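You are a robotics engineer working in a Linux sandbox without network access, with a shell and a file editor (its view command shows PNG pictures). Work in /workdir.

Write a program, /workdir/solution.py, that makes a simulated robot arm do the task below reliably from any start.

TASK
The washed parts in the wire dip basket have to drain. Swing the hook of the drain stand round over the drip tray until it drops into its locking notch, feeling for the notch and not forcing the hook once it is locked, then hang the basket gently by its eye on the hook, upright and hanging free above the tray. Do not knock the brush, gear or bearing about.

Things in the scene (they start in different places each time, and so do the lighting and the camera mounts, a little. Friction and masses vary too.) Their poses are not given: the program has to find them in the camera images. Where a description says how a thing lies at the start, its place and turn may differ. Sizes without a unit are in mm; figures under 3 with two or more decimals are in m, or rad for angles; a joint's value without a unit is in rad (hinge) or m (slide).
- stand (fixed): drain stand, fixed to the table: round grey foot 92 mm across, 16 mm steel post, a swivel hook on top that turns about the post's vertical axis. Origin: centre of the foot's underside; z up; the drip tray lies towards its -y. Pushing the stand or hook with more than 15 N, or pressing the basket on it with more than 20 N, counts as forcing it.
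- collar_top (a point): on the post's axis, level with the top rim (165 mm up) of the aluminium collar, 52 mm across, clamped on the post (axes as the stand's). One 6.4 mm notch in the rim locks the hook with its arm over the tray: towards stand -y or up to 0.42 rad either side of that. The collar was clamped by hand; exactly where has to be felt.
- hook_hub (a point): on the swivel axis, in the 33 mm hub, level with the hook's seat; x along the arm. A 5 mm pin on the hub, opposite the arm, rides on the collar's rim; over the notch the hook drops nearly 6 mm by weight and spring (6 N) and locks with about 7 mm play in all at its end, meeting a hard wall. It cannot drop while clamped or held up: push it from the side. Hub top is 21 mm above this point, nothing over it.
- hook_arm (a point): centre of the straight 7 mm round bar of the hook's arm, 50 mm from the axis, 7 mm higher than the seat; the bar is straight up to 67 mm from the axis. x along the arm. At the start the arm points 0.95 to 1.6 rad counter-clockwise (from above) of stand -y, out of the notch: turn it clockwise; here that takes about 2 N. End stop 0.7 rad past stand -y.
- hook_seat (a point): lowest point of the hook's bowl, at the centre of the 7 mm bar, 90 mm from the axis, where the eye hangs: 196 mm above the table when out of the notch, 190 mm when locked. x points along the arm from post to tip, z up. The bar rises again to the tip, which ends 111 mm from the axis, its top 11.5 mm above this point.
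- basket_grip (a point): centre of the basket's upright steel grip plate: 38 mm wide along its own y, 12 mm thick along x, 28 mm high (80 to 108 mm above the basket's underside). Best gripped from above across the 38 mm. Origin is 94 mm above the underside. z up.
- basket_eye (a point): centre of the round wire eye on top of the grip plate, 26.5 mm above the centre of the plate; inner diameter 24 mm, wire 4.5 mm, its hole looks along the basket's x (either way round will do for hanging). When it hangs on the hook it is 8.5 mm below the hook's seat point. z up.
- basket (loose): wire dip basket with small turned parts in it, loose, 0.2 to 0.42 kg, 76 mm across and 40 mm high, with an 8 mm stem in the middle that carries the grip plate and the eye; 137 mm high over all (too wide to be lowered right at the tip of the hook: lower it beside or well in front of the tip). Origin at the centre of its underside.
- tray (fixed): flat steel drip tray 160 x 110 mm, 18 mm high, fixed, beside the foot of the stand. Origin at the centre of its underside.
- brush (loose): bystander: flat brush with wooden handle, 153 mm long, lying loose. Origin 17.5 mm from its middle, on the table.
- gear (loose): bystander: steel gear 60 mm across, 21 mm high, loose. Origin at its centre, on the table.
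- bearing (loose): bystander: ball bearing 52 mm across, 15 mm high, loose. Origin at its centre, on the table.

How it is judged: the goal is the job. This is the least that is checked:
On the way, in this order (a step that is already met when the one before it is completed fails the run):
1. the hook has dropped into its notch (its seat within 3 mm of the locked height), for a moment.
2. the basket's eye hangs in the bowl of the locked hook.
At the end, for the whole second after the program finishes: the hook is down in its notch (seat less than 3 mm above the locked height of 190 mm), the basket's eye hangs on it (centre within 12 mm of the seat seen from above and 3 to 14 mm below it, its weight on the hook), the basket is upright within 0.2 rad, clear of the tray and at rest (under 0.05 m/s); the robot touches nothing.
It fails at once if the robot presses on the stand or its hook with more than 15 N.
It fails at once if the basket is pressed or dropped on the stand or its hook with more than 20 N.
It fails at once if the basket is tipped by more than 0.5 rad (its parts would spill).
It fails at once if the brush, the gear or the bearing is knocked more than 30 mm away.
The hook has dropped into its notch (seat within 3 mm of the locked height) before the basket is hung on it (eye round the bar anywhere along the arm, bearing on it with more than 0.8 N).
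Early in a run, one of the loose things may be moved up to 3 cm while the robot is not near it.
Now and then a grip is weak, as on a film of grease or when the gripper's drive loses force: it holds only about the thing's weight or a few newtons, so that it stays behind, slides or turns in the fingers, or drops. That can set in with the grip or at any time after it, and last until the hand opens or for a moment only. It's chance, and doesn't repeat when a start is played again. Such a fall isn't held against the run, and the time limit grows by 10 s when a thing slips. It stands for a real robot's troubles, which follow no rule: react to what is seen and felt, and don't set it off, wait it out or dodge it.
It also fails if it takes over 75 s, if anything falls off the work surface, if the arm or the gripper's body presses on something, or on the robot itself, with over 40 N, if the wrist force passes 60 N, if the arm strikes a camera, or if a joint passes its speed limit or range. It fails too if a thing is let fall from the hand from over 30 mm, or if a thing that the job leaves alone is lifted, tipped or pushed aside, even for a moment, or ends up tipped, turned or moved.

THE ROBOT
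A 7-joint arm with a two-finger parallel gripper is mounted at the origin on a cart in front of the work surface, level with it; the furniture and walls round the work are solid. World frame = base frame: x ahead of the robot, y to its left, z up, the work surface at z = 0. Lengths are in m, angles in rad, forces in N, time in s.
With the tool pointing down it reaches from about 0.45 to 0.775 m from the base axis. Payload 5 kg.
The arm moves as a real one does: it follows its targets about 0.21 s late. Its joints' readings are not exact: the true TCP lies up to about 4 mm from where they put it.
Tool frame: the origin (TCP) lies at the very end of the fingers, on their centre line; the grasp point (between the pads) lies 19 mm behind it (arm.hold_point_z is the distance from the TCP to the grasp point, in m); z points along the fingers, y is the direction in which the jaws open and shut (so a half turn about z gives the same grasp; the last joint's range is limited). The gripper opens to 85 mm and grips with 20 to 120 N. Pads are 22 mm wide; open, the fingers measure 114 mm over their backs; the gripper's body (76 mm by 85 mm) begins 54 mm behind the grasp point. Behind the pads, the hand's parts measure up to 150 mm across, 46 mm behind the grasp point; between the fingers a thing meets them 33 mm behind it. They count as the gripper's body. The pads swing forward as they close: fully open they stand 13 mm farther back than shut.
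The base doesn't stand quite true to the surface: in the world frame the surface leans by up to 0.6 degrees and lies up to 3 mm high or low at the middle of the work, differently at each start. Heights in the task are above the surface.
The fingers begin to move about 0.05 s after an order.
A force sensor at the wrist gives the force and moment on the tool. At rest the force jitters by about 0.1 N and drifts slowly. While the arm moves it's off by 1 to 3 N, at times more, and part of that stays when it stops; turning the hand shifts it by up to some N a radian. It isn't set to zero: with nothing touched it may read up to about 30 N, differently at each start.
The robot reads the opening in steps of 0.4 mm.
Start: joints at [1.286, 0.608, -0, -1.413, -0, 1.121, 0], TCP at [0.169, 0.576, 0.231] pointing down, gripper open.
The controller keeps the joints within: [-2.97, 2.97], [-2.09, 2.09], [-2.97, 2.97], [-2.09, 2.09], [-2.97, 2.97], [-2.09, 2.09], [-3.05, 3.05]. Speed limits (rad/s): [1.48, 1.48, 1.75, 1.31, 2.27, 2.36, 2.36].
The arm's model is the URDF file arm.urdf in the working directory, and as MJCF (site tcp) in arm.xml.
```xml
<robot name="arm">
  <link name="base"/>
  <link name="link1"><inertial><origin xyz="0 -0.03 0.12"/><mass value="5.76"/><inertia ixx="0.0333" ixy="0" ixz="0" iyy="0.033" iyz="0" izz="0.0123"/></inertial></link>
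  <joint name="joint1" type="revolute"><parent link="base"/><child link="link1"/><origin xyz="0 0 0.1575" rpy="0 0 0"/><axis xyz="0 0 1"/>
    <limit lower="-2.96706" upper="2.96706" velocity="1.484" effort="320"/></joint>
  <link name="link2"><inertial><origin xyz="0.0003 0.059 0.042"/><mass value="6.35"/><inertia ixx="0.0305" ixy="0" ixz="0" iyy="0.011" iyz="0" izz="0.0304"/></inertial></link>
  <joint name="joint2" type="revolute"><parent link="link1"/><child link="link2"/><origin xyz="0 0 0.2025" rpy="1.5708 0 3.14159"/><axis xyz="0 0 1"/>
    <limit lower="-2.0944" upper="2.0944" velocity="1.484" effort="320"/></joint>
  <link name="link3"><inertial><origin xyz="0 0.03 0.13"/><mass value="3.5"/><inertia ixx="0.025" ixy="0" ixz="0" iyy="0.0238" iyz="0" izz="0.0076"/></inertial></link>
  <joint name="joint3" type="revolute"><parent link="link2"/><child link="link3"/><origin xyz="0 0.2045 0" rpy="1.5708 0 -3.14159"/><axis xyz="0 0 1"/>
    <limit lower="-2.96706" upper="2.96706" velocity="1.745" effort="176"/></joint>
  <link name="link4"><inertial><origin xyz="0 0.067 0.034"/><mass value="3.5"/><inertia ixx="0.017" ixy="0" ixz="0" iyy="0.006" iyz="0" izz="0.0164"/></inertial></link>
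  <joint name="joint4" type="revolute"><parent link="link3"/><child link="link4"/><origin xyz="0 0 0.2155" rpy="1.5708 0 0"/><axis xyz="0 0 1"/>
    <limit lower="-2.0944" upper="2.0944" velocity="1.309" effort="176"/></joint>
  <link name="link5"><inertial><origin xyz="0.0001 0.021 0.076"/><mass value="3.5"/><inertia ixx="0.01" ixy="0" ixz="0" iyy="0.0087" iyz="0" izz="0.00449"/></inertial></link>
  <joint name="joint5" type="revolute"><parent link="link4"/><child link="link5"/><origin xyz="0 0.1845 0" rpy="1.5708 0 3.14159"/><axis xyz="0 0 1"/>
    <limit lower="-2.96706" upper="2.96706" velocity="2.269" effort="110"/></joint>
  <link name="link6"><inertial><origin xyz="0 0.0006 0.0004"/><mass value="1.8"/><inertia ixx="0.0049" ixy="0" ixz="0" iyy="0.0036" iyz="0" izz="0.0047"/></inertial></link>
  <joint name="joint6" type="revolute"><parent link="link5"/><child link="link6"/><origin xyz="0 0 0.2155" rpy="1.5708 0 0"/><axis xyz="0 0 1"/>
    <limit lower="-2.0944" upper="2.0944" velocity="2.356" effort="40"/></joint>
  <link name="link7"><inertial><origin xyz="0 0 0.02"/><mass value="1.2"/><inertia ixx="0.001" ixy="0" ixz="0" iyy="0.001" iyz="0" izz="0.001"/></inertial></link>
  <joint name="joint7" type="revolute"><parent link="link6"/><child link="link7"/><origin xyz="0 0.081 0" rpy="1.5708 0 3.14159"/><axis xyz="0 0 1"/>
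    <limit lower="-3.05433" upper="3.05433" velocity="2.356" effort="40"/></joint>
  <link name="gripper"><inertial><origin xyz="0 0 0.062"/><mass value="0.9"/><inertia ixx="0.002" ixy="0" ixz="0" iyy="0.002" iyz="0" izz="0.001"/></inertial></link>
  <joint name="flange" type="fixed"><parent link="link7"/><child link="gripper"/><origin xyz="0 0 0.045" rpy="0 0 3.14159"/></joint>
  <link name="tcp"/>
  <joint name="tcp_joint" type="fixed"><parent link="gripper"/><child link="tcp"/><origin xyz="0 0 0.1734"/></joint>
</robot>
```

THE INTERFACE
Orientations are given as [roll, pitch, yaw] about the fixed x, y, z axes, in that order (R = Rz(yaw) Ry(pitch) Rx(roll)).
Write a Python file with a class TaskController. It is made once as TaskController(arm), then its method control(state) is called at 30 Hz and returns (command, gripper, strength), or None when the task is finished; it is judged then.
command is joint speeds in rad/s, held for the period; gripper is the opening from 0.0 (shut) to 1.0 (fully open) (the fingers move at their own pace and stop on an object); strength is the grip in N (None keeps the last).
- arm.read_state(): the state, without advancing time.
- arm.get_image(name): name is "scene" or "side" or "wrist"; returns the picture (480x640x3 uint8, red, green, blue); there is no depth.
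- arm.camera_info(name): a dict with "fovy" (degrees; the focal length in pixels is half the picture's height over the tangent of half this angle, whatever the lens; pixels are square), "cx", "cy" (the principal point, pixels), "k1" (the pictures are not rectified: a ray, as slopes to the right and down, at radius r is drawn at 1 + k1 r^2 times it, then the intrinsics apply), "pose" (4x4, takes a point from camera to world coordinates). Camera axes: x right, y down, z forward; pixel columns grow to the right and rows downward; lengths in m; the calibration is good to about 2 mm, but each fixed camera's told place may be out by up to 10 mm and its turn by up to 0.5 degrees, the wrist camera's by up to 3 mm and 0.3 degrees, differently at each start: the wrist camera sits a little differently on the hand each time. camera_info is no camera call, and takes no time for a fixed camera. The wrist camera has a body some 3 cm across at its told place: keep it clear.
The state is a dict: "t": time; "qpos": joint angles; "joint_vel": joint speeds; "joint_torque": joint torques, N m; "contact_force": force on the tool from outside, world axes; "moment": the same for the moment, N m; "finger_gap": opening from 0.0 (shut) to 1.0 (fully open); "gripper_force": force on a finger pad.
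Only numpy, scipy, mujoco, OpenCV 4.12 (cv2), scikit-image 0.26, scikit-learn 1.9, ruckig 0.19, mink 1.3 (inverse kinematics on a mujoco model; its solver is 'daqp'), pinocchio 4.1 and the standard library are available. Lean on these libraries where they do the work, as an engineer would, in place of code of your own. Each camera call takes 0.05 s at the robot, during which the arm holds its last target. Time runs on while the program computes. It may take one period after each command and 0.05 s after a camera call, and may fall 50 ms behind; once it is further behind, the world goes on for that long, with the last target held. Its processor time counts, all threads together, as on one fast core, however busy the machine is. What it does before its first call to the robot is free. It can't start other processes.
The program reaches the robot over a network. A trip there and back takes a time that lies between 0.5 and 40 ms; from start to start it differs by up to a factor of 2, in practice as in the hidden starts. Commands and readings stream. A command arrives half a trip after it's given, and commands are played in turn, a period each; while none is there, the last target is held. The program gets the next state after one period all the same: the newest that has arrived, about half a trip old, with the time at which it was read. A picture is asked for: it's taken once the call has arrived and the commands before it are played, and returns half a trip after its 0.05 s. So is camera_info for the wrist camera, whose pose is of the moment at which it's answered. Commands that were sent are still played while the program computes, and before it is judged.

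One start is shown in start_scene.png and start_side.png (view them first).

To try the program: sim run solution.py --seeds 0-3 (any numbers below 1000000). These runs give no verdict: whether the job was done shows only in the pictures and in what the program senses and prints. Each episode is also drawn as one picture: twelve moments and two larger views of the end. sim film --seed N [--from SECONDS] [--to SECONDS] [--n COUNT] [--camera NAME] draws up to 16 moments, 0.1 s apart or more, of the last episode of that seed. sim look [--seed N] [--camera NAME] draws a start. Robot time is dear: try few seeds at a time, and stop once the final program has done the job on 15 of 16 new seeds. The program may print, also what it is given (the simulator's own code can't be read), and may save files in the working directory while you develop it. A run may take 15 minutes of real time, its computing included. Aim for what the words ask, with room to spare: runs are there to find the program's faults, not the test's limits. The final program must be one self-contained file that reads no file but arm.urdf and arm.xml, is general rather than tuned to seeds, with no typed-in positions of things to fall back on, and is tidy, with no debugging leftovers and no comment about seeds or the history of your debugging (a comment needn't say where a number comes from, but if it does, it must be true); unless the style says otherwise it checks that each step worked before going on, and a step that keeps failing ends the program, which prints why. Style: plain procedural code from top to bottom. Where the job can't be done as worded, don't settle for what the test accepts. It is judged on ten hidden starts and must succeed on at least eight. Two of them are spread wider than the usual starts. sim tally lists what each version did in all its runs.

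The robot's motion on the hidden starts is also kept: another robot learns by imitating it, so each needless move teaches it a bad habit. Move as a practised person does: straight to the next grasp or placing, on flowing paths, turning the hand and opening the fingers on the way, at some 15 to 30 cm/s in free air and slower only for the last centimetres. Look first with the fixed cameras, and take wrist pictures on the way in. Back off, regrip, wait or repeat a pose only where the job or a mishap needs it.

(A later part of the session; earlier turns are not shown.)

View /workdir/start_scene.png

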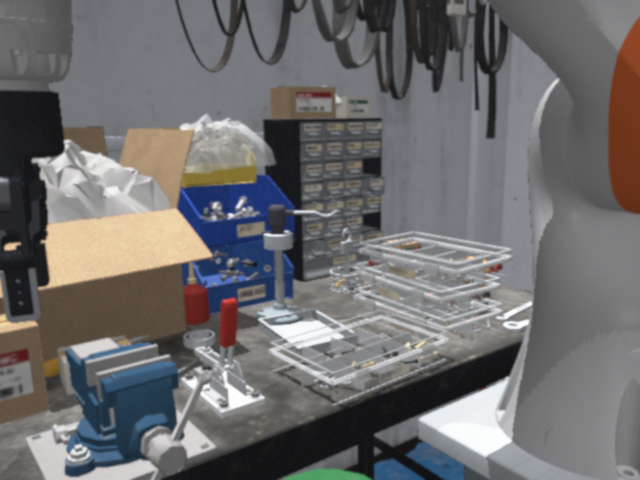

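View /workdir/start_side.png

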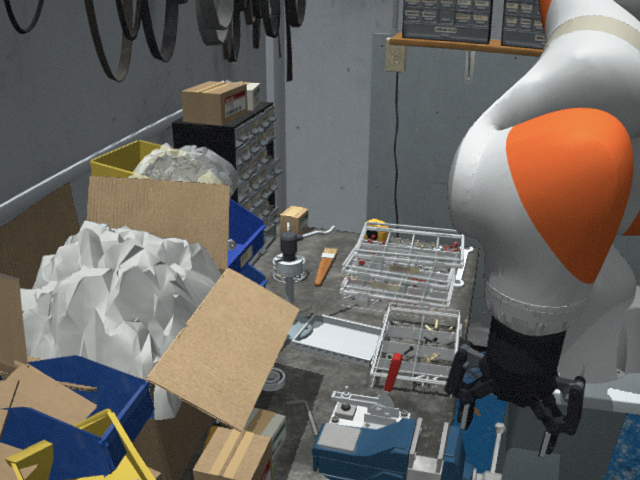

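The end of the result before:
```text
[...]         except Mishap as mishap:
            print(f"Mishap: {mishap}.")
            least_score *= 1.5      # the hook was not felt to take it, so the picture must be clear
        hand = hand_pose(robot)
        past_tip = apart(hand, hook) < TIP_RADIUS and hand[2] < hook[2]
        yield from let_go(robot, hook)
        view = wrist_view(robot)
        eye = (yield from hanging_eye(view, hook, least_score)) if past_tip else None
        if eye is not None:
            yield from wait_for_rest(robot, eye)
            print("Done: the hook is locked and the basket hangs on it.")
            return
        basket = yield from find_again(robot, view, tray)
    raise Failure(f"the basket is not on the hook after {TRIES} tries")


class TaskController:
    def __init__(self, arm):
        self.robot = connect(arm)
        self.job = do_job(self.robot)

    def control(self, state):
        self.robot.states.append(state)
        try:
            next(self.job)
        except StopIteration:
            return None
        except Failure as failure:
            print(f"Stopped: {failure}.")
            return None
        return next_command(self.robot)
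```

```bash
cd /workdir && cat -n solution.py | sed -n 1,480p
```

```bash
cd /workdir && cat -n solution.py | sed -n 480,930p
```

```text
     1	"""Swing the drain stand's hook into its notch, then hang the dip basket on it.
     2	
     3	Things are found by matching models of their edges to the pictures. The job is written as
     4	generators that run from top to bottom: each `yield` lets one control period pass, so the arm
     5	keeps moving while a picture is worked on.
     6	
     7	A pose is (x, y, z, yaw, pitch, roll). With no pitch or roll, a thing stands upright and the hand
     8	points straight down.
     9	"""
    10	from itertools import product
    11	from types import SimpleNamespace
    12	
    13	import cv2
    14	import mink
    15	import mujoco
    16	import numpy as np
    17	import ruckig
    18	from scipy.interpolate import interp1d
    19	from scipy.spatial.transform import Rotation
    20	
    21	cv2.setNumThreads(1)
    22	
    23	MM = 0.001
    24	PERIOD = 1 / 30
    25	FULL_GAP = 0.085
    26	FINGER_SPEED = 0.14
    27	ELBOW = np.eye(7)[2]    # picks out the joint that swings the elbow
    28	DOWN = Rotation.from_euler("x", np.pi)
    29	SHOULDER = (0.0, 0.0, 0.36)
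    30	HAND_LENGTH = 0.3       # from the wrist's centre to the finger tips
    31	LEAST_REACH = 0.42      # from the shoulder to the wrist's centre
    32	FIXED_CAMERAS = ("scene", "side")
    33	JOINT_SPEEDS = 0.9 * np.array([1.48, 1.48, 1.75, 1.31, 2.27, 2.36, 2.36])
    34	SHUTTER_LEAD = 0.06     # a picture is this much older than the state read just after it
    35	
    36	SEAT_HEIGHT = 0.196     # out of the notch
    37	SEAT_RADIUS = 0.090
    38	TIP_RADIUS = 0.111
    39	TIP_RISE = 0.007        # of the bar's centre, from the seat to the tip
    40	NOTCH_DEPTH = 0.006
    41	NOTCH_SPREAD = 0.42
    42	NOTCH_PLAY = 0.063
    43	END_STOP = 0.7
    44	RIM_HEIGHT = 0.040
    45	EYE_HEIGHT = 0.1205
    46	EYE_DROP = 0.0085       # of the hanging eye's centre below the seat
    47	PLATE_WIDTH = 0.038
    48	PLATE_THICKNESS = 0.012
    49	
    50	FAST = 0.27
    51	TURN_RATE = 1.3
    52	PUSH_RADIUS = 0.080     # where the shut fingers push the hook's arm
    53	PUSH_OFFSET = 0.019     # from the fingers' centre line to the centre of the bar they touch
    54	PUSH_RISE = -0.018      # of the pushing finger tips over the seat
    55	SWING_SPEED = 0.06
    56	FEEL_SPEED = 0.022
    57	WALL_PAD_FORCE = 1.3    # the notch's wall, as the finger pad feels it
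    58	BUMP_FORCE = 6.0        # an obstacle, as the noisier wrist sensor feels it
    59	SEATED_FORCE = 2.0      # load that the hook takes off the hand before the fingers open
    60	FRONT_RADIUS = 0.133    # from the post, where the eye is lined up with the tip
    61	LOWERING_RADIUS = 0.17  # from the post, where the basket's rim passes the tip
    62	GRIP_HEIGHT = 0.091     # of the finger tips over the basket's underside
    63	GRIP_FORCE = 45.0
    64	OPEN_GAP = 0.056
    65	HOVER_HEIGHT = 0.160    # finger tips clear of the standing basket's eye
    66	LOOK_HEIGHT = 0.245     # finger tips clear of the stand
    67	CARRY_HEIGHT = 0.265    # carried basket clear of the wire racks on the bench
    68	STAND_SCORE = 0.2
    69	HOOK_SCORE = 0.25       # least match that counts as seeing the thing
    70	BASKET_SCORE = 0.2
    71	TILT_NOISE = 0.07       # of the held basket's tilt as seen by the wrist camera
    72	REST_SPEED = 0.025
    73	TIME_ALLOWED = 72.0
    74	TRIES = 4
    75	
    76	# Space the hand keeps out of when it reaches down to the bench (low corner, high corner):
    77	# the bench's fixed drawer cabinet, bins, stack of wire racks, and its end with the vice.
    78	KEEP_OUT = np.array([[(0.737, -0.35, 0.0), (1.0, -0.09, 0.36)],
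    79	                     [(0.658, -0.005, 0.0), (1.0, 0.26, 0.22)],
    80	                     [(0.2, -0.17, 0.0), (0.485, -0.01, 0.143)],
    81	                     [(0.2, 0.29, 0.0), (1.0, 0.7, 0.14)]])
    82	# Palm, wrist and finger links as balls (centre in the tool frame, radius with a margin).
    83	HAND_BALLS = np.array([(0, 0, -0.1, 0.045), (0, 0, -0.25, 0.06),
    84	                       (0, 0.055, -0.095, 0.02), (0, -0.055, -0.095, 0.02),
    85	                       (0, 0.048, -0.055, 0.02), (0, -0.048, -0.055, 0.02)])
    86	CAMERA_ROOM = 0.03
    87	
    88	
    89	class Failure(Exception):
    90	    """A step cannot be done; the message says why."""
    91	
    92	
    93	class Mishap(Exception):
    94	    """A step went wrong in a way that another try can put right."""
    95	
    96	
    97	# ---------------------------------------------------------------- shapes
    98	# A shape is a table of edge samples: point, tangent, signed radius (how far the outline lies
    99	# beside the point), shade (1: lighter than its ground, -1: darker, 0: either) and the direction
   100	# from which the sample can be seen (zero: from anywhere). Shapes are written in mm.
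   101	
   102	def samples(points, tangents, radius, shade, facing):
   103	    count = len(points)
   104	    sides = (radius, -radius) if radius else (0.0,)
   105	    return np.vstack([np.column_stack([points * MM, tangents, np.full(count, side * MM),
   106	                                       np.full(count, shade), np.broadcast_to(facing, (count, 3))])
   107	                      for side in sides]).astype(np.float32)
   108	
   109	
   110	def line(start, end, count, radius=0.0, shade=0, facing=(0, 0, 0)):
   111	    span = np.subtract(end, start)
   112	    points = start + np.outer((np.arange(count) + 0.5) / count, span)
   113	    return samples(points, np.tile(span / np.linalg.norm(span), (count, 1)), radius, shade, facing)
   114	
   115	
   116	def circle(height, size, count, radius=0.0, shade=0, upright=False, near_half=False):
   117	    angle = (np.arange(count)[:, None] + 0.5) * 2 * np.pi / count
   118	    u, v = np.eye(3)[[1, 2] if upright else [0, 1]]
   119	    outward = np.cos(angle) * u + np.sin(angle) * v
   120	    return samples(size * outward + [0, 0, height], np.cos(angle) * v - np.sin(angle) * u,
   121	                   radius, shade, outward * near_half)
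   122	
   123	
   124	# Stand and hook: origin on the axis, level with the seat; x along the arm.
   125	STAND = np.vstack([
   126	    line((0, 0, -12), (0, 0, 16), 4, 16.3), circle(20, 14.5, 8),                    # hub
   127	    line((0, 0, -56), (0, 0, -33), 4, 26, 1), circle(-31, 26, 12),                  # collar
   128	    circle(-58, 26, 12, near_half=True), circle(-31, 14, 8, near_half=True),
   129	    line((0, 0, -150), (0, 0, -70), 5, 8)])                                         # post
   130	BAR_PATH = [(30, 0, 7), (48, 0, 7), (67, 0, 7), (80, 0, 1.7), (90, 0, 0), (99, 0, 1.7), (108, 0, 7)]
   131	BAR = np.vstack([line(a, b, 3, 3.4, 1) for a, b in zip(BAR_PATH, BAR_PATH[1:])])
   132	HUB = np.vstack([circle(15, 16.3, 48), circle(-12, 16.3, 20, near_half=True)])
   133	HOOK = np.vstack([
   134	    HUB, line((18, 0, 7), (28, 0, 7), 5, 6), line((29, -3, 10), (29, 3, 10), 4),    # sleeve
   135	    line((-30, 0, -28.5), (-20, 0, -28.5), 3, 2.5, -1),                             # pin
   136	    *(line(a, b, 4, 3.4) for a, b in zip(BAR_PATH, BAR_PATH[1:]))])
   137	
   138	# Tray: origin under the post; x towards the tray's far end.
   139	TRAY = np.vstack([line((40, -55, 18), (175, -55, 18), 16), line((40, 55, 18), (175, 55, 18), 16),
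   140	                  line((180, -50, 18), (180, 50, 18), 8)])
   141	
   142	# Basket: origin at the centre of its underside; the eye looks along x.
   143	STEM = line((0, 0, 45), (0, 0, 78), 3, 4)
   144	RIM = circle(40, 36.5, 32, 1.6, 1)
   145	EYE = circle(120.5, 14.25, 24, 2.25, upright=True)
   146	CORNERS = np.array([(1, 1, 0), (-1, 1, 0), (-1, -1, 0), (1, -1, 0), (1, 1, 0)]) * (5.6, 18.6, 0)
   147	PLATE = np.vstack([edge for a, b, count in zip(CORNERS, CORNERS[1:], (4, 12, 4, 12)) for edge in (
   148	    line(a + (0, 0, 107.5), b + (0, 0, 107.5), count),
   149	    line(a + (0, 0, 80.5), b + (0, 0, 80.5), count, facing=a + b),
   150	    line(a + (0, 0, 82), a + (0, 0, 106), 5))])
   151	HANDLE = np.vstack([STEM, PLATE, EYE[EYE[:, 2] > 0.113]])
   152	# Over the bright tray the rim may be darker than its ground.
   153	RIM_OVER_TRAY = circle(40, 36.5, 40, 1.6)
   154	BASKET_OVER_TRAY = np.vstack([RIM_OVER_TRAY, HANDLE])
   155	# From afar the wires show as light, blurred lines.
   156	FAR_RIM = circle(40, 36.5, 24, 2.2, 1)
   157	FAR_EYE = circle(120.5, 14.25, 16, 2.25, 1, upright=True)
   158	FAR_BASKET = np.vstack([FAR_RIM, STEM, PLATE[::3], FAR_EYE[FAR_EYE[:, 2] > 0.113]])
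   159	
   160	
   161	# ---------------------------------------------------------------- poses
   162	
   163	def pose_of(x=0.0, y=0.0, z=0.0, yaw=0.0, pitch=0.0, roll=0.0):
   164	    return np.array([x, y, z, yaw, pitch, roll], float)
   165	
   166	
   167	def turn_of(pose):
   168	    return Rotation.from_euler("ZYX", pose[..., 3:])
   169	
   170	
   171	def raised(pose, distance):
   172	    """The pose (or poses) moved up its own upright axis."""
   173	    moved = pose.copy()
   174	    moved[..., :3] += turn_of(pose).apply([0, 0, distance])
   175	    return moved
   176	
   177	
   178	def raised_to(pose, height):
   179	    return raised(pose, (height - pose[2]) / np.prod(np.cos(pose[4:])))
   180	
   181	
   182	def heading(angle):
   183	    return np.array([np.cos(angle), np.sin(angle)])
   184	
   185	
   186	def nearest_turn(angle, reference, period=2 * np.pi):
   187	    return reference + (angle - reference + period / 2) % period - period / 2
   188	
   189	
   190	def apart(poses, pose):
   191	    """Distance as seen from above."""
   192	    return np.linalg.norm(poses[..., :2] - pose[:2], axis=-1)
   193	
   194	
   195	def room_to(points, boxes):
   196	    """Distance from each point to each box."""
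   197	    points = points[..., None, :]
   198	    return np.linalg.norm(points - np.clip(points, boxes[:, 0], boxes[:, 1]), axis=-1)
   199	
   200	
   201	def steps(limit, step):
   202	    return np.arange(-limit, limit + step / 2, step)
   203	
   204	
   205	def grid(poses, **offsets):
   206	    """All poses made by adding the given offsets to the named coordinates."""
   207	    axes = [offsets.get(name, [0.0]) for name in ("x", "y", "z", "yaw", "pitch", "roll")]
   208	    shifts = np.stack(np.meshgrid(*axes), -1).reshape(-1, 1, 6)
   209	    return (shifts + poses).reshape(-1, 6)
   210	
   211	
   212	def around(poses, limit, step, **offsets):
   213	    return grid(poses, x=steps(limit, step), y=steps(limit, step), **offsets)
   214	
   215	
   216	def within_reach(height, step):
   217	    """Poses all over the part of the bench that the hand can reach."""
   218	    poses = grid(pose_of(z=height), x=np.arange(0.38, 0.78, step), y=steps(0.4, step))
   219	    return poses[apart(poses, pose_of()) < 0.78]
   220	
   221	
   222	# ---------------------------------------------------------------- matching shapes to pictures
   223	
   224	def to_pixels(camera, x, y, z):
   225	    z = np.maximum(z, 0.01)
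   226	    x, y = x / z, y / z
   227	    focal = float(240 / np.tan(np.radians(camera["fovy"]) / 2))
   228	    scale = focal * (1 + float(camera["k1"]) * np.minimum(x * x + y * y, 1.2))
   229	    return x * scale + float(camera["cx"]), y * scale + float(camera["cy"])
   230	
   231	
   232	def project(camera, frame, points):
   233	    return np.column_stack(to_pixels(camera, *((points - frame[:3, 3]) @ frame[:3, :3]).T))
   234	
   235	
   236	def make_view(image, camera, frame, hidden=()):
   237	    """A picture's edge fields (sharp and blurred), with the camera that took it."""
   238	    grey = np.sqrt(cv2.cvtColor(image, cv2.COLOR_RGB2GRAY).astype(np.float32))
   239	    clear = np.ones(grey.shape, np.float32)
   240	    for polygon in hidden:
   241	        cv2.fillConvexPoly(clear, polygon, 0.0)
   242	    view = dict(camera, pose=np.array(frame))
   243	    for field, blur, faint in (("sharp", 0.8, 0.18), ("blurred", 2.0, 0.15)):
   244	        smooth = cv2.GaussianBlur(grey, (0, 0), blur)
   245	        gx, gy = (cv2.Sobel(smooth, -1, *order, scale=0.125) for order in ((1, 0), (0, 1)))
   246	        weight = clear / (cv2.magnitude(gx, gy) + faint)
   247	        view[field] = cv2.merge([gx * weight, gy * weight])
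   248	    return view
   249	
   250	
   251	def outline(view, shape, poses):
   252	    """Pixels, picture normals and visibility of a shape's samples at each pose."""
   253	    to_camera = view["pose"][:3, :3].T
   254	    turn = (to_camera @ turn_of(poses).as_matrix()).astype(np.float32).transpose(1, 0, 2)
   255	    origin = (to_camera @ (poses[:, :3] - view["pose"][:3, 3]).T).astype(np.float32)
   256	    point = turn @ shape[:, :3].T + origin[:, :, None]
   257	    (x, y, z), (tx, ty, tz) = point, turn @ shape[:, 3:6].T
   258	    normal = np.stack([ty * z - tz * y, tz * x - tx * z, tx * y - ty * x])
   259	    normal /= np.sqrt((normal * normal).sum(0)) + 1e-9
   260	    visible = ((turn @ shape[:, 8:].T) * point).sum(0) <= 0
   261	    return to_pixels(view, *(point + shape[:, 6] * normal)), normal, visible
   262	
   263	
   264	def match(view, shape, poses, field="sharp"):
   265	    """How well the shape's edges at each pose agree with the picture, from about 0 to 1."""
   266	    sign = -np.sign(shape[:, 6]) * shape[:, 7]
   267	    scores = []
   268	    for batch in np.array_split(poses, 1 + len(poses) * len(shape) // 40000):
   269	        (u, v), normal, visible = outline(view, shape, batch)
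   270	        gradient = cv2.remap(view[field], u, v, cv2.INTER_LINEAR)
   271	        across = gradient[..., 0] * normal[0] + gradient[..., 1] * normal[1]
   272	        along = gradient[..., 0] * normal[1] - gradient[..., 1] * normal[0]
   273	        agree = np.where(sign == 0, np.abs(across), sign * across) - 0.5 * np.abs(along)
   274	        scores.append((agree * visible).sum(1) / visible.sum(1))
   275	        if len(scores) % 10 == 0:
   276	            yield
   277	    return np.concatenate(scores)
   278	
   279	
   280	def best_of(view, shape, poses, field="sharp"):
   281	    return poses[(yield from match(view, shape, poses, field)).argmax()]
   282	
   283	
   284	def fit(view, shape, poses, spread, field="blurred"):
   285	    """Refine the best of the poses by a shrinking cloud of trials; returns a pose and its score."""
   286	    starts = poses[np.argsort(-(yield from match(view, shape, poses, field)))[:20]]
   287	    yield
   288	    random = np.random.default_rng(0)
   289	    trials = np.vstack([starts, random.choice(starts, 900) + random.normal(size=(900, 6)) * spread])
   290	    for _ in range(10):
   291	        scores = yield from match(view, shape, trials)
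   292	        best = trials[np.argsort(-scores)[:25]]
   293	        scatter = random.multivariate_normal(np.zeros(6), 0.5 * np.cov(best.T), 200)
   294	        trials = np.vstack([best, random.choice(best[:8], 200) + scatter])
   295	    yield
   296	    return best[0], scores.max()
   297	
   298	
   299	def along_sight(view, pose, distances):
   300	    """The pose, shifted by each distance along the camera's line of sight to it."""
   301	    sight = pose[:3] - view["pose"][:3, 3]
   302	    return pose + np.outer(distances, pose_of(*sight / np.linalg.norm(sight)))
   303	
   304	
   305	def peaks(poses, scores, count):
   306	    """The best poses that lie apart from one another."""
   307	    poses = poses[np.argsort(-scores)[:2000]]
   308	    found = []
   309	    while len(poses) and len(found) < count:
   310	        found.append(poses[0])
   311	        poses = poses[apart(poses, poses[0]) > 0.006]
   312	    return found
   313	
   314	
   315	# ---------------------------------------------------------------- the robot
   316	
   317	def connect(arm):
   318	    model = mujoco.MjModel.from_xml_path("arm.xml")
   319	    robot = SimpleNamespace(
   320	        arm=arm, ordered=mink.Configuration(model), measured=mink.Configuration(model),
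   321	        hand_task=mink.FrameTask("tcp", "site", position_cost=1.0, orientation_cost=0.1),
   322	        elbow_task=mink.PostureTask(model, cost=0.02 * ELBOW),
   323	        limits=[mink.ConfigurationLimit(model, gain=0.5, min_distance_from_limits=0.02)],
   324	        states=[arm.read_state()], camera=arm.camera_info("wrist"),
   325	        goal=pose_of(), strokes=[], gap=FULL_GAP)
   326	    joints = np.array(robot.states[0]["qpos"])
   327	    robot.ordered.update(joints)
   328	    robot.mount = np.linalg.inv(tool_frame(robot, joints)) @ robot.camera["pose"]
   329	    robot.goal = hand_pose(robot)
   330	    return robot
   331	
   332	
   333	def tool_frame(robot, joints):
   334	    robot.measured.update(np.array(joints))
   335	    return robot.measured.get_transform_frame_to_world("tcp", "site").as_matrix()
   336	
   337	
   338	def hand_pose(robot):
   339	    frame = tool_frame(robot, robot.states[-1]["qpos"])
   340	    yaw, pitch, roll = (Rotation.from_matrix(frame[:3, :3]) * DOWN).as_euler("ZYX")
   341	    return pose_of(*frame[:3, 3], nearest_turn(yaw, ordered_pose(robot)[3]), pitch, roll)
   342	
   343	
   344	def share_left(stroke):
   345	    profile = stroke.profile
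   346	    return profile.at_time(profile.duration)[0][0] - profile.at_time(stroke.time)[0][0]
   347	
   348	
   349	def time_left(stroke):
   350	    return stroke.profile.duration - stroke.time
   351	
   352	
   353	def ordered_pose(robot):
   354	    """The goal, less what the strokes under way have yet to cover: one flows into the next."""
   355	    return robot.goal - sum(stroke.shift * share_left(stroke) for stroke in robot.strokes)
   356	
   357	
   358	def next_command(robot):
   359	    for stroke in robot.strokes:
   360	        stroke.time += PERIOD
   361	    robot.strokes = [stroke for stroke in robot.strokes if time_left(stroke) > 0]
   362	    pose = ordered_pose(robot)
   363	    robot.hand_task.set_target(mink.SE3.from_rotation_and_translation(
   364	        mink.SO3.from_matrix((turn_of(pose) * DOWN).as_matrix()), pose[:3]))
   365	    # Towards the end of the last joint's range the elbow swings out and takes over some turn.
   366	    twist = pose[3] - np.arctan2(pose[1], pose[0])
   367	    robot.elbow_task.set_target(ELBOW * np.sign(twist) * max(abs(twist) - 2.5, 0.0) ** 2)
   368	    speeds = mink.solve_ik(robot.ordered, [robot.hand_task, robot.elbow_task], PERIOD, "daqp",
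   369	                           damping=1e-8, limits=robot.limits)
   370	    speeds /= max(1.0, np.max(np.abs(speeds) / JOINT_SPEEDS))
   371	    robot.ordered.integrate_inplace(speeds, PERIOD)
   372	    return speeds, robot.gap / FULL_GAP, GRIP_FORCE
   373	
   374	
   375	def add_stroke(robot, shift, wanted):
   376	    stroke = SimpleNamespace(shift=shift, wanted=wanted, profile=ruckig.Trajectory(1), time=0.0)
   377	    ruckig.Ruckig(1).calculate(wanted, stroke.profile)
   378	    robot.strokes.append(stroke)
   379	    robot.goal = robot.goal + shift * share_left(stroke)
   380	    return stroke
   381	
   382	
   383	def start_move(robot, goal, speed):
   384	    """Add a straight stroke from the last goal to this one."""
   385	    shift = goal - robot.goal
   386	    rate = 1 / max(np.linalg.norm(shift[:3]) / speed, np.abs(shift[3:]).max() / TURN_RATE, 0.02)
   387	    wanted = ruckig.InputParameter(1)
   388	    wanted.current_position, wanted.target_position = [0.0], [1.0]
   389	    wanted.max_velocity, wanted.max_acceleration, wanted.max_jerk = [rate], [3 * rate], [20 * rate]
   390	    return add_stroke(robot, shift, wanted)
   391	
   392	
   393	def finish(stroke, overlap=0.0):
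   394	    """Wait for a stroke, returning `overlap` seconds early so that the next one blends in."""
   395	    while time_left(stroke) > overlap:
   396	        yield
   397	
   398	
   399	def move(robot, goal, speed, overlap=0.0):
   400	    yield from finish(start_move(robot, goal, speed), overlap)
   401	
   402	
   403	def brake(robot):
   404	    """Bring the strokes under way to a smooth stop."""
   405	    strokes = robot.strokes
   406	    robot.goal, robot.strokes = ordered_pose(robot), []
   407	    for stroke in strokes:
   408	        wanted = stroke.wanted
   409	        _, wanted.current_velocity, wanted.current_acceleration = stroke.profile.at_time(stroke.time)
   410	        wanted.control_interface = ruckig.ControlInterface.Velocity
   411	        add_stroke(robot, stroke.shift, wanted)
   412	
   413	
   414	def halt(robot):
   415	    """Stop dead on a contact, taking back the way that was ordered but not yet gone."""
   416	    robot.goal, robot.strokes = hand_pose(robot), []
   417	
   418	
   419	def pause(seconds):
   420	    for _ in range(round(seconds / PERIOD)):
   421	        yield
   422	
   423	
   424	def felt_force(robot, count):
   425	    return np.mean([state["contact_force"] for state in robot.states[-count:]], axis=0)
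   426	
   427	
   428	def pad_forces(robot, count):
   429	    return [state["gripper_force"] for state in robot.states[-count:]]
   430	
   431	
   432	def finger_gap(robot):
   433	    return robot.states[-1]["finger_gap"] * FULL_GAP
   434	
   435	
   436	def bumps(robot, motion):
   437	    """Make a motion, stopping at once if the hand or its load meets something; says if it did."""
   438	    free = felt_force(robot, 6)
   439	    for _ in motion:
   440	        if np.linalg.norm(felt_force(robot, 2) - free) > BUMP_FORCE:
   441	            halt(robot)
   442	            return True
   443	        yield
   444	    return False
   445	
   446	
   447	def fixed_view(robot, name):
   448	    camera = robot.arm.camera_info(name)
   449	    return make_view(robot.arm.get_image(name), camera, camera["pose"])
   450	
   451	
   452	def wrist_view(robot):
   453	    """A wrist picture with the fingers blanked out, posed at the moment it was taken."""
   454	    image = robot.arm.get_image("wrist")
   455	    states = robot.states[-4:] + [robot.arm.read_state()]
   456	    time = states[-1]["t"] - SHUTTER_LEAD
   457	    joints_at = interp1d([s["t"] for s in states], [s["qpos"] for s in states], axis=0)
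   458	    tool = tool_frame(robot, joints_at(time))
   459	    inner = finger_gap(robot) / 2
   460	    pad = np.array(list(product((0.0, 0.013), (inner, inner + 0.018), (-0.06, 0.002))))
   461	    links = np.array(list(product((0.0, 0.02), (inner, 0.08), (-0.06, -0.033))))
   462	    hidden = [cv2.convexHull(np.int32(project(robot.camera, robot.mount, box * (1, side, 1))))
   463	              for box in (pad, links) for side in (1, -1)]
   464	    view = make_view(image, robot.camera, tool @ robot.mount, hidden)
   465	    brass = cv2.inRange(cv2.cvtColor(image, cv2.COLOR_RGB2HSV), (15, 110, 40), (30, 255, 255))
   466	    return dict(view, time=time, tips=tool[:3, 3], brass=brass)
   467	
   468	
   469	# ---------------------------------------------------------------- locking the hook
   470	
   471	def find_hook(scene, side):
   472	    """Rough pose of the hook from the fixed cameras, whose told places are put right by it."""
   473	    in_scene, score = yield from fit(scene, STAND, within_reach(SEAT_HEIGHT, 0.005),
   474	                                     pose_of(0.003, 0.003, 0.002))
   475	    if score < STAND_SCORE:
   476	        raise Failure("the drain stand is not to be seen")
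   477	    poses = grid(along_sight(scene, in_scene, steps(0.21, 0.003)), z=steps(0.036, 0.003))
   478	    in_side = yield from best_of(side, STAND, poses[np.abs(poses[:, 2] - SEAT_HEIGHT) < 0.04])
   479	
   480	    places = [view["pose"][:3, 3] for view in (scene, side)]
```

```text
   480	    places = [view["pose"][:3, 3] for view in (scene, side)]
   481	    sights = [in_scene[:3] - places[0], in_side[:3] - places[1]]
   482	    across = [np.eye(3) - np.outer(sight, sight) / (sight @ sight) for sight in sights]
   483	    hub = np.linalg.solve(sum(across), across[0] @ places[0] + across[1] @ places[1])
   484	    hub[2] = SEAT_HEIGHT
   485	    for place, sideways in zip(places, across):
   486	        place += sideways @ (hub - place)
   487	    poses = grid(pose_of(*hub), z=steps(0.002, 0.002), yaw=np.arange(0, 2 * np.pi, 0.02))
   488	    scores = (yield from match(scene, BAR, poses)) + (yield from match(side, BAR, poses))
   489	    return pose_of(*hub, poses[scores.argmax(), 3])
   490	
   491	
   492	def facing_post(hook, angle, radius, rise):
   493	    """Pose at a bearing and distance from the post, turned so that its x points at the post."""
   494	    return pose_of(*hook[:2] + radius * heading(angle), hook[2] + rise, angle - np.pi)
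   495	
   496	
   497	def behind_arm(hook, rise):
   498	    return facing_post(hook, hook[3] + (PUSH_OFFSET + 0.012) / PUSH_RADIUS, PUSH_RADIUS, rise)
   499	
   500	
   501	def over_furniture(pose):
   502	    """A pushing pose; beside the bins, raised so that the tips clear them and just catch the bar."""
   503	    return raised(pose, 0.021) if room_to(pose[:3], KEEP_OUT).min() < 0.02 else pose
   504	
   505	
   506	def hook_close_up(robot, hook):
   507	    """The hook as seen from the pushing pose, near enough for its drop to show."""
   508	    poses = around(hook, 0.006, 0.001, z=steps(0.012, 0.003), yaw=steps(0.08, 0.04))
   509	    hook, score = yield from fit(wrist_view(robot), HOOK, poses, pose_of(5e-4, 5e-4, 0.0015, 0.02))
   510	    if score < HOOK_SCORE:
   511	        raise Failure("the hook is not beside the fingers")
   512	    return hook
   513	
   514	
   515	def reach_hook(robot, hook, approach):
   516	    """Bring the shut fingers down behind the hook's arm; returns its pose and the tray's."""
   517	    yield from finish(approach, overlap=0.3)
   518	    start_move(robot, behind_arm(hook, 0.05), 0.1)
   519	    yield from finish(approach, overlap=0.1)
   520	    view = wrist_view(robot)
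   521	    poses = around(hook, 0.04, 0.002, yaw=steps(0.12, 0.06))
   522	    spread = pose_of(0.001, 0.001, yaw=0.03)
   523	    hook, score = yield from fit(view, HOOK, poses, spread)
   524	    if score < 1.4 * HOOK_SCORE:
   525	        poses = around(hook, 0.15, 0.002)
   526	        hubs = poses[np.argsort(-(yield from match(view, HUB, poses, "blurred")))[:200]]
   527	        hook, score = yield from fit(view, HOOK, grid(hubs, yaw=steps(0.8, 0.04)), spread)
   528	    if score < HOOK_SCORE:
   529	        raise Failure("the wrist camera does not see the hook where the fixed cameras did")
   530	    yield from move(robot, behind_arm(hook, 0.04), 0.1, overlap=0.45)
   531	    descent = start_move(robot, over_furniture(behind_arm(hook, PUSH_RISE)), 0.12)
   532	    poses = grid(hook, z=[-SEAT_HEIGHT], yaw=np.arange(-1.7, -0.85, 0.01))
   533	    tray = yield from best_of(view, TRAY, poses, "blurred")
   534	    yield from finish(descent)
   535	    return (yield from hook_close_up(robot, hook)), tray
   536	
   537	
   538	def push_round(robot, hook, tray):
   539	    """Push the arm clockwise, slowly where the notch may be, to a wall; returns its bearing."""
   540	    lead = PUSH_OFFSET / PUSH_RADIUS
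   541	    unloaded = felt_force(robot, 10)
   542	    angle, speed = robot.goal[3] + np.pi, 0.0
   543	    while angle - lead > tray[3] - END_STOP:
   544	        free_way = (angle - lead - tray[3] - NOTCH_SPREAD) * PUSH_RADIUS
   545	        speed = min(speed + 0.3 * PERIOD, np.clip(4 * free_way, FEEL_SPEED, SWING_SPEED))
   546	        before = facing_post(hook, angle, PUSH_RADIUS, 0)
   547	        angle -= speed * PERIOD / PUSH_RADIUS
   548	        robot.goal += facing_post(hook, angle, PUSH_RADIUS, 0) - before
   549	        height = over_furniture(pose_of(*robot.goal[:2], hook[2] + PUSH_RISE))[2]
   550	        robot.goal[2] += np.clip(height - robot.goal[2], -0.001, 0.001)
   551	        yield
   552	        backwards = heading(angle + np.pi / 2)
   553	        resistance = (felt_force(robot, 2) - unloaded)[:2] @ backwards
   554	        if min(pad_forces(robot, 2)) > WALL_PAD_FORCE or resistance > BUMP_FORCE:
   555	            halt(robot)
   556	            robot.goal[:2] += 0.001 * backwards
   557	            return robot.goal[3] + np.pi - lead
   558	    raise Failure("the hook swung past the tray without meeting the notch's wall")
   559	
   560	
   561	def lock_hook(robot, hook, tray):
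   562	    """Swing the hook until it is felt to stop and seen to have dropped; returns its new pose."""
   563	    for _ in range(TRIES):
   564	        angle = yield from push_round(robot, hook, tray)
   565	        yield from pause(0.1)
   566	        seen = yield from hook_close_up(robot, pose_of(*hook[:3], angle))
   567	        if hook[2] - seen[2] > 0.45 * NOTCH_DEPTH:
   568	            # Once the fingers leave, the hook settles back from the wall.
   569	            return seen + pose_of(yaw=NOTCH_PLAY / 2)
   570	    raise Failure("the hook keeps stopping without dropping into its notch")
   571	
   572	
   573	# ---------------------------------------------------------------- finding the basket
   574	
   575	def rate_places(views):
   576	    """Places where the basket may stand, and how much each looks like it to a fixed camera."""
   577	    places = within_reach(0.0, 0.003)
   578	    places = places[room_to(places[:, :3], KEEP_OUT).min(axis=1) > 0.01]
   579	    rated, ratings = [], []
   580	    for view in views:
   581	        scores = yield from match(view, FAR_RIM, places)
   582	        rated.append(grid(places[np.argsort(-scores)[:1500]], yaw=np.arange(0, np.pi, 0.3)))
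   583	        ratings.append((yield from match(view, FAR_BASKET, rated[-1])))
   584	    return np.vstack(rated), np.concatenate(ratings)
   585	
   586	
   587	def in_sight(camera, frame, places, margin):
   588	    """Which of the places have their basket's rim at least a margin inside the wrist picture."""
   589	    u, v = project(camera, frame, places[..., :3] + [0, 0, RIM_HEIGHT]).T
   590	    return (np.abs(u - 320) < 320 - 2 * margin) & (v > margin) & (v < 420 - 2 * margin)
   591	
   592	
   593	def shows_brass(view, places):
   594	    """At which of the places a basket's floor would hold some of the picture's brass parts."""
   595	    counts = cv2.boxFilter(view["brass"] // 255, cv2.CV_32F, (71, 71), normalize=False)
   596	    u, v = np.int32(np.clip(project(view, view["pose"], places[:, :3]), 0, (639, 479))).T
   597	    return counts[v, u] > 30
   598	
   599	
   600	def search_basket(view, places, rim):
   601	    """The upright basket in a wrist picture near the given places, or None."""
   602	    if len(places) == 0:
   603	        return None
   604	    scores = yield from match(view, rim, places)
   605	    poses = around(peaks(places, scores, 12), 0.003, 0.001, z=steps(0.006, 0.003))
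   606	    scores = yield from match(view, rim, poses)
   607	    if scores.max() < BASKET_SCORE:
   608	        return None
   609	    rims = along_sight(view, raised(poses[scores.argmax()], RIM_HEIGHT), steps(0.015, 0.003))
   610	    poses = grid(raised(rims, -RIM_HEIGHT), yaw=steps(np.pi / 2, 0.04))
   611	    basket, score = yield from fit(view, np.vstack([rim, HANDLE]), poses,
   612	                                   pose_of(7e-4, 7e-4, 0.002, 0.04), "sharp")
   613	    return basket if score > BASKET_SCORE else None
   614	
   615	
   616	def on_tray(places, tray):
   617	    local = turn_of(tray).inv().apply(places[..., :3] - tray[:3])
   618	    return np.all(np.abs(local - (0.1, 0, 0)) < (0.048, 0.024, 0.015), axis=-1)
   619	
   620	
   621	def basket_among(view, places, tray):
   622	    """The upright basket on the tray or, failing that, at any other of the places, or None."""
   623	    likely = places[on_tray(places, tray) & shows_brass(view, places)]
   624	    basket = yield from search_basket(view, likely, RIM_OVER_TRAY)
   625	    if basket is None:
   626	        basket = yield from search_basket(view, places, RIM)
   627	    return basket
   628	
   629	
   630	def find_basket(robot, places, ratings, tray):
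   631	    """Head for the likeliest place, looking on the way, until the wrist camera sees the basket."""
   632	    everywhere = within_reach(0.0, 0.003)
   633	    yaw = robot.goal[3]
   634	    for _ in range(2 * TRIES):
   635	        place = places[ratings.argmax()]
   636	        lookout = pose_of(*place[:2] - 0.03 * heading(yaw), LOOK_HEIGHT, yaw)
   637	        while intrusion(robot, lookout, KEEP_OUT) > 0:
   638	            lookout[:2] *= 0.99
   639	        stroke = start_move(robot, lookout, 0.17)
   640	        yield from pause(0.15)
   641	        while time_left(stroke) > 0.1:
   642	            frame = tool_frame(robot, robot.states[-1]["qpos"]) @ robot.mount
   643	            if in_sight(robot.camera, frame, place, 70).all():
   644	                break
   645	            yield
   646	        view = wrist_view(robot)
   647	        robot.gap = OPEN_GAP
   648	        seen = everywhere[in_sight(view, view["pose"], everywhere, 20)]
   649	        basket = yield from basket_among(view, seen, tray)
   650	        if basket is not None:
   651	            return basket
   652	        ratings = ratings - 0.06 * in_sight(view, view["pose"], places, 40)
   653	    raise Failure("no upright basket is to be seen")
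   654	
   655	
   656	def find_again(robot, view, tray):
   657	    """After a mishap: look for the basket under the hand, at any height, then farther afield."""
   658	    heights = np.arange(0.0, robot.goal[2] - 0.1, 0.012)
   659	    places = around(pose_of(*robot.goal[:2]), 0.15, 0.003, z=heights)
   660	    basket = yield from basket_among(view, places[shows_brass(view, places)], tray)
   661	    if basket is not None:
   662	        return basket
   663	    rise = start_move(robot, pose_of(*robot.goal[:2], LOOK_HEIGHT, robot.goal[3]), 0.2)
   664	    places, ratings = yield from rate_places([fixed_view(robot, name) for name in FIXED_CAMERAS])
   665	    yield from finish(rise, overlap=0.3)
   666	    return (yield from find_basket(robot, places, ratings - 0.3 * apart(places, robot.goal), tray))
   667	
   668	
   669	# ---------------------------------------------------------------- gripping it
   670	
   671	def intrusion(robot, poses, boxes):
   672	    """How far the hand, taken as balls with a margin, reaches into any box at each pose."""
   673	    balls = np.vstack([HAND_BALLS, (*robot.mount[:3, 3], CAMERA_ROOM)])
   674	    turns = (turn_of(poses) * DOWN).as_matrix()
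   675	    centres = poses[..., None, :3] + balls[:, :3] @ np.swapaxes(turns, -1, -2)
   676	    return np.max(balls[:, 3:] - room_to(centres, boxes), axis=(-1, -2), initial=0.0)
   677	
   678	
   679	def obstacles(hook):
   680	    bar = [facing_post(hook, hook[3], radius, TIP_RISE)[:3] for radius in np.linspace(0, 0.107, 12)]
   681	    post = (hook[:3] - (0.026, 0.026, SEAT_HEIGHT), hook[:3] + 0.026)
   682	    return np.vstack([KEEP_OUT, [(point - 0.004, point + 0.004) for point in bar], [post]])
   683	
   684	
   685	def grips_on(basket, yaws, pitches, rolls):
   686	    pads = pose_of(*basket[:2], basket[2] + GRIP_HEIGHT + 0.01)
   687	    return raised(grid(pads, yaw=yaws, pitch=pitches, roll=rolls), -0.01)
   688	
   689	
   690	def choose_grip(robot, basket, hook, across):
   691	    """The grip with most room for the hand and least turning and leaning, and its intrusion."""
   692	    if across == PLATE_WIDTH:
   693	        quarters, pitches, rolls = (0, 2), 0.06 * np.arange(-5, 4), steps(0.2, 0.04)
   694	    else:
   695	        quarters, pitches, rolls = (1, 3), 0.06 * np.arange(-10, 4), [0.0]
   696	    yaws = nearest_turn(basket[3] + np.pi / 2 * np.array(quarters), np.arctan2(basket[1], basket[0]))
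   697	    grips = grips_on(basket, yaws, pitches, rolls)
   698	    reach = np.linalg.norm(raised(grips, HAND_LENGTH)[:, :3] - SHOULDER, axis=1)
   699	    intrusions = intrusion(robot, grips, obstacles(hook)) + (reach < LEAST_REACH)
   700	    turning = np.abs(grips[:, 3] - robot.goal[3]) + np.abs(grips[:, 3] - (hook[3] - np.pi))
   701	    leaning = np.abs(grips[:, 4:]).sum(axis=1) * (35 if across == PLATE_WIDTH else 3)
   702	    best = np.argmin(turning + leaning + 1000 * intrusions)
   703	    return grips[best], intrusions[best]
   704	
   705	
   706	def hover(robot, pose, hook):
   707	    """Go to a pose over the basket, standing off from the furniture while the hand turns."""
   708	    brake(robot)
   709	    vias = pose - np.outer(np.arange(0, 0.07, 0.01), pose_of(x=1))
   710	    worst = [intrusion(robot, np.linspace(robot.goal, via, 20)[2:-1], obstacles(hook)).max()
   711	             for via in vias]
   712	    via = vias[np.argmin(np.maximum(worst, 0.003))]
   713	    if apart(via, pose) > 0:
   714	        yield from move(robot, via, 0.2, overlap=0.55)
   715	    yield from move(robot, pose, 0.2, overlap=0.15)
   716	
   717	
   718	def grip_is_firm(robot, across=PLATE_WIDTH):
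   719	    return max(pad_forces(robot, 2)) > GRIP_FORCE / 2 and abs(finger_gap(robot) - across) < 0.0045
   720	
   721	
   722	def grip_plate(robot, basket, hook, tray, across):
   723	    """Come down over the plate, with a last look on the way in, and close on it.
   724	
   725	    Returns the grip and the basket's pose as last seen.
   726	    """
   727	    grip, intruding = choose_grip(robot, basket, hook, across)
   728	    if intruding > 0.007:
   729	        raise Failure("there is no room for the hand where the basket stands")
   730	    yield from hover(robot, raised_to(grip, basket[2] + HOVER_HEIGHT), hook)
   731	    seen = yield from basket_among(wrist_view(robot), around(basket, 0.04, 0.002), tray)
   732	    if seen is not None:
   733	        basket = seen
   734	    elif not on_tray(basket, tray):     # there it fades in the hand's shadow, steel on steel
   735	        raise Mishap("the basket is not under the hand")
   736	    grip, = grips_on(basket, nearest_turn(basket[3], grip[3], np.pi / 2), *grip[4:])
   737	    over = raised_to(grip, robot.goal[2])
   738	    lined_up = apart(over, robot.goal) < 0.008 and abs(over[3] - robot.goal[3]) < 0.25
   739	    yield from move(robot, over, 0.1, overlap=1.0 if lined_up else 0.2)
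   740	    tight = intrusion(robot, grip, obstacles(hook)) > 0.003
   741	    if (yield from bumps(robot, move(robot, grip, 0.04 if tight else 0.11))):
   742	        raise Mishap("something is in the way of the fingers")
   743	    for gap in np.arange(OPEN_GAP, across - 0.003, -0.002):
   744	        robot.gap = gap
   745	        yield
   746	    robot.gap = 0.0
   747	    yield from pause(0.2)
   748	    if not grip_is_firm(robot, across):
   749	        raise Mishap("the fingers have no firm hold on the grip plate")
   750	    return grip, basket
   751	
   752	
   753	def make_room(robot, basket, hook, tray):
   754	    """If the open hand does not fit round the basket, pinch its plate and draw it out a little."""
   755	    def fits(pose):
   756	        return choose_grip(robot, pose, hook, PLATE_WIDTH)[1] < 0.002
   757	
   758	    if fits(basket) or on_tray(basket, tray):
   759	        return basket
   760	    ways = [pose_of(*heading(angle)) for angle in (np.pi, -np.pi / 2, 0.0)]
   761	    shift = next((way * (length + 0.007) for length, way in product(np.arange(1, 9) * 0.004, ways)
   762	                  if fits(basket + way * length)), None)
   763	    if shift is None:
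   764	        raise Failure("there is no room for the hand where the basket stands")
   765	    grip, basket = yield from grip_plate(robot, basket, hook, tray, PLATE_THICKNESS)
   766	    start_move(robot, grip + pose_of(z=0.0015), 0.05)
   767	    yield from move(robot, robot.goal + shift, 0.05)
   768	    yield from pause(0.1)
   769	    yield from let_go(robot, hook, overlap=0.3)
   770	    return basket + shift
   771	
   772	
   773	# ---------------------------------------------------------------- hanging it up
   774	
   775	def holding(robot, motion):
   776	    """Make a motion for as long as the basket is between the fingers."""
   777	    for _ in motion:
   778	        if finger_gap(robot) < PLATE_WIDTH / 2:
   779	            brake(robot)
   780	            raise Mishap("the basket slipped out of the fingers")
   781	        yield
   782	
   783	
   784	def set_down(robot, grip):
   785	    """Lower the basket where it was gripped, allowing for its having slid in the fingers."""
   786	    if robot.goal[2] > grip[2] + 0.03:
   787	        yield from move(robot, raised(grip, 0.03), 0.15)
   788	    yield from bumps(robot, move(robot, grip, 0.012))
   789	
   790	
   791	def lift(robot, grip, height):
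   792	    """Raise the basket, setting it straight down again if the grip gives on the way up."""
   793	    for _ in move(robot, raised_to(grip, height), FAST, overlap=0.45):
   794	        if not grip_is_firm(robot):
   795	            brake(robot)
   796	            if hand_pose(robot)[2] > grip[2] + 0.008:
   797	                yield from set_down(robot, grip)
   798	            raise Mishap("the grip gave while lifting")
   799	        yield
   800	
   801	
   802	def way_to_hook(start, hook, tray):
   803	    """The shortest way round the stand and hook to a spot over the tray, in front of the tip."""
   804	    bearing = np.clip(hook[3], tray[3] - 0.15, tray[3] + 0.15)
   805	    end = hook[:2] + LOWERING_RADIUS * heading(bearing)
   806	    arm = hook[:2] + np.outer((0.0, 0.04, 0.075, 0.107), heading(hook[3]))
   807	    room = np.array([0.085, 0.07, 0.062, 0.062])
   808	
   809	    def cost(way):
   810	        points = np.linspace(way[:-1], way[1:], 40).reshape(-1, 1, 2)
   811	        crowding = np.max(room - np.linalg.norm(points - arm, axis=2), initial=0.0)
   812	        return length_of(way) + 0.002 * len(way) + 20 * crowding
   813	
   814	    vias = [hook[:2] + radius * heading(bearing + angle)
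   815	            for radius, angle in product((0.12, 0.15, 0.18, 0.2), np.arange(0.2, 1.6, 0.15))]
   816	    return min([[start, end]] + [[start, via, end] for via in vias], key=cost)
   817	
   818	
   819	def length_of(way):
   820	    return np.linalg.norm(np.diff(way, axis=0), axis=1).sum()
   821	
   822	
   823	def carry(robot, way, yaw):
   824	    """Follow the points at the present height, turning the hand on the way."""
   825	    turn = start_move(robot, pose_of(*robot.goal[:3], yaw, *robot.goal[4:]), FAST)
   826	    speed = np.clip(length_of(way) / max(time_left(turn) - 0.8, PERIOD), 0.15, FAST)
   827	    for point in way[1:]:
   828	        yield from move(robot, pose_of(*point, *robot.goal[2:]), speed, overlap=0.42)
   829	    yield from pause(0.1)
   830	    yield from finish(turn, overlap=0.8)
   831	
   832	
   833	def eye_in_hand(robot, view):
   834	    """Place of the held basket's eye from the finger tips, and the basket's pitch and roll.
   835	
   836	    The plate may have slid down or turned, but it passes through the middle of the pads:
   837	    that settles how far from the camera it is.
   838	    """
   839	    forward = heading(robot.goal[3])
   840	    sideways = np.outer(steps(0.008, 0.0005), pose_of(-forward[1], forward[0]))
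   841	    poses = grid(pose_of(*view["tips"], robot.goal[3]) + sideways,
   842	                 z=np.arange(0.004, 0.038, 0.0005), yaw=steps(0.12, 0.06))
   843	    upright = yield from best_of(view, HANDLE, raised(poses, -EYE_HEIGHT), "blurred")
   844	    eye = raised(upright, EYE_HEIGHT)
   845	    poses = raised(grid(eye, pitch=steps(0.33, 0.015), roll=steps(0.21, 0.015)), -EYE_HEIGHT)
   846	    tilt = (yield from best_of(view, BASKET_OVER_TRAY, poses))[4:]
   847	    if abs(tilt[0]) > 0.25:
   848	        raise Mishap("the basket has turned in the fingers")
   849	    tilt = np.where(np.abs(tilt) > TILT_NOISE, tilt, 0.0)
   850	    place, sight = eye[:3] - view["tips"], eye[:3] - view["pose"][:3, 3]
   851	    return place + sight * tilt[0] * (place[2] - 0.01) / (sight[:2] @ forward), tilt
   852	
   853	
   854	def thread_eye(robot, hook):
   855	    """Thread the eye over the tip and lower it until the hook takes the weight."""
   856	    view = wrist_view(robot)
   857	    eye, tilt = yield from eye_in_hand(robot, view)
   858	    # The hand takes out the basket's tilt, which moves the eye a little.
   859	    tilted, upright = (turn_of(pose_of(*robot.goal[:4], *turn)) for turn in (tilt, (0, 0)))
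   860	    eye = (upright * tilted.inv()).apply(eye)
   861	    hook = yield from best_of(view, HOOK, grid(hook, yaw=steps(0.7 * NOTCH_PLAY, 0.003)))
   862	    offset = pose_of(*-eye, 0.0, *hand_pose(robot)[4:] - tilt)
   863	    in_front = facing_post(hook, hook[3], FRONT_RADIUS, TIP_RISE) + offset
   864	    at_tip = facing_post(hook, hook[3], TIP_RADIUS, TIP_RISE) + offset
   865	    in_bowl = facing_post(hook, hook[3], SEAT_RADIUS, -0.001) + offset
   866	    lined_up = np.linalg.norm(in_front[:3] - robot.goal[:3]) < 0.008
   867	    yield from move(robot, in_front, 0.1, overlap=1.0 if lined_up else 0.3)
   868	    for goal, overlap in ((at_tip, 0.45), (in_bowl, 0.3)):
   869	        if (yield from bumps(robot, move(robot, goal, 0.035, overlap))):
   870	            raise Mishap("the eye caught on the hook")
   871	    carrying = felt_force(robot, 10)[2]
   872	    start_move(robot, in_bowl - pose_of(z=0.016), 0.012)
   873	    while robot.strokes and felt_force(robot, 2)[2] - carrying < SEATED_FORCE:
   874	        yield
   875	    halt(robot)
   876	    if grip_is_firm(robot) and felt_force(robot, 2)[2] - carrying < SEATED_FORCE / 2:
   877	        raise Mishap("the hook did not take the basket's weight")
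   878	
   879	
   880	def hang_basket(robot, grip, hook, tray):
   881	    """Take the gripped basket to the hook and seat it; if that fails, put it back where it stood."""
   882	    front = facing_post(hook, hook[3], FRONT_RADIUS, TIP_RISE - (EYE_HEIGHT - GRIP_HEIGHT))
   883	    front[4:] = grip[4:]
   884	    height = max(CARRY_HEIGHT, grip[2] + 0.05) if apart(grip, front) > 0.08 else front[2]
   885	    yield from lift(robot, grip, height)
   886	    way = way_to_hook(robot.goal[:2], hook, tray)
   887	    yield from carry(robot, way, front[3])
   888	    over_tray = pose_of(*way[-1], *front[2:])
   889	    yield from move(robot, over_tray, 0.2, overlap=0.45)
   890	    yield from move(robot, front, 0.1)
   891	    try:
   892	        yield from thread_eye(robot, hook)
   893	    except Mishap:
   894	        yield from move(robot, pose_of(*front[:2], *robot.goal[2:]), 0.04, overlap=0.2)
   895	        yield from move(robot, over_tray, 0.1, overlap=0.3)
   896	        yield from move(robot, pose_of(*way[-1], height, *front[3:]), 0.2, overlap=0.3)
   897	        yield from carry(robot, way[::-1], grip[3])
   898	        yield from set_down(robot, grip)
   899	        raise
   900	
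   901	
   902	def ease_open(robot):
   903	    """Loosen the grip slowly, so that the basket finds its balance without starting to swing."""
   904	    for gap in np.linspace(finger_gap(robot) + 0.001, finger_gap(robot) + 0.008, 24):
   905	        robot.gap = gap
   906	        yield
   907	
   908	
   909	def let_go(robot, hook, overlap=0.0):
   910	    """Open the fingers and draw them up, clear of the basket and, near it, of the stand."""
   911	    robot.gap = OPEN_GAP
   912	    yield from pause(0.1 + (OPEN_GAP - finger_gap(robot)) / FINGER_SPEED)
   913	    clear = LOOK_HEIGHT if apart(robot.goal, hook) < 0.19 else HOVER_HEIGHT + 0.01
   914	    yield from move(robot, raised_to(robot.goal, max(robot.goal[2], clear)), 0.15, overlap)
   915	
   916	
   917	def hanging_eye(view, hook, least_score):
   918	    """Pose of the basket's eye if it is seen hanging in the hook's bowl, or None."""
   919	    seat = facing_post(hook, hook[3], SEAT_RADIUS, -EYE_DROP)
   920	    poses = around(seat, 0.003, 0.0015, yaw=steps(0.3, 0.15), pitch=steps(0.09, 0.03),
   921	                   roll=steps(0.09, 0.03))
   922	    basket, score = yield from fit(view, BASKET_OVER_TRAY, raised(poses, -EYE_HEIGHT),
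   923	                                   pose_of(0.001, 0.001, 0.002, 0.05, 0.01, 0.01))
   924	    rim_score, = yield from match(view, RIM_OVER_TRAY, basket[None])
   925	    eye = raised(basket, EYE_HEIGHT)
   926	    return eye if min(score, rim_score) > least_score and apart(eye, seat) < 0.01 else None
   927	
   928	
   929	def wait_for_rest(robot, eye):
   930	    """Watch the hanging basket until its underside has kept still for half a swing."""
```

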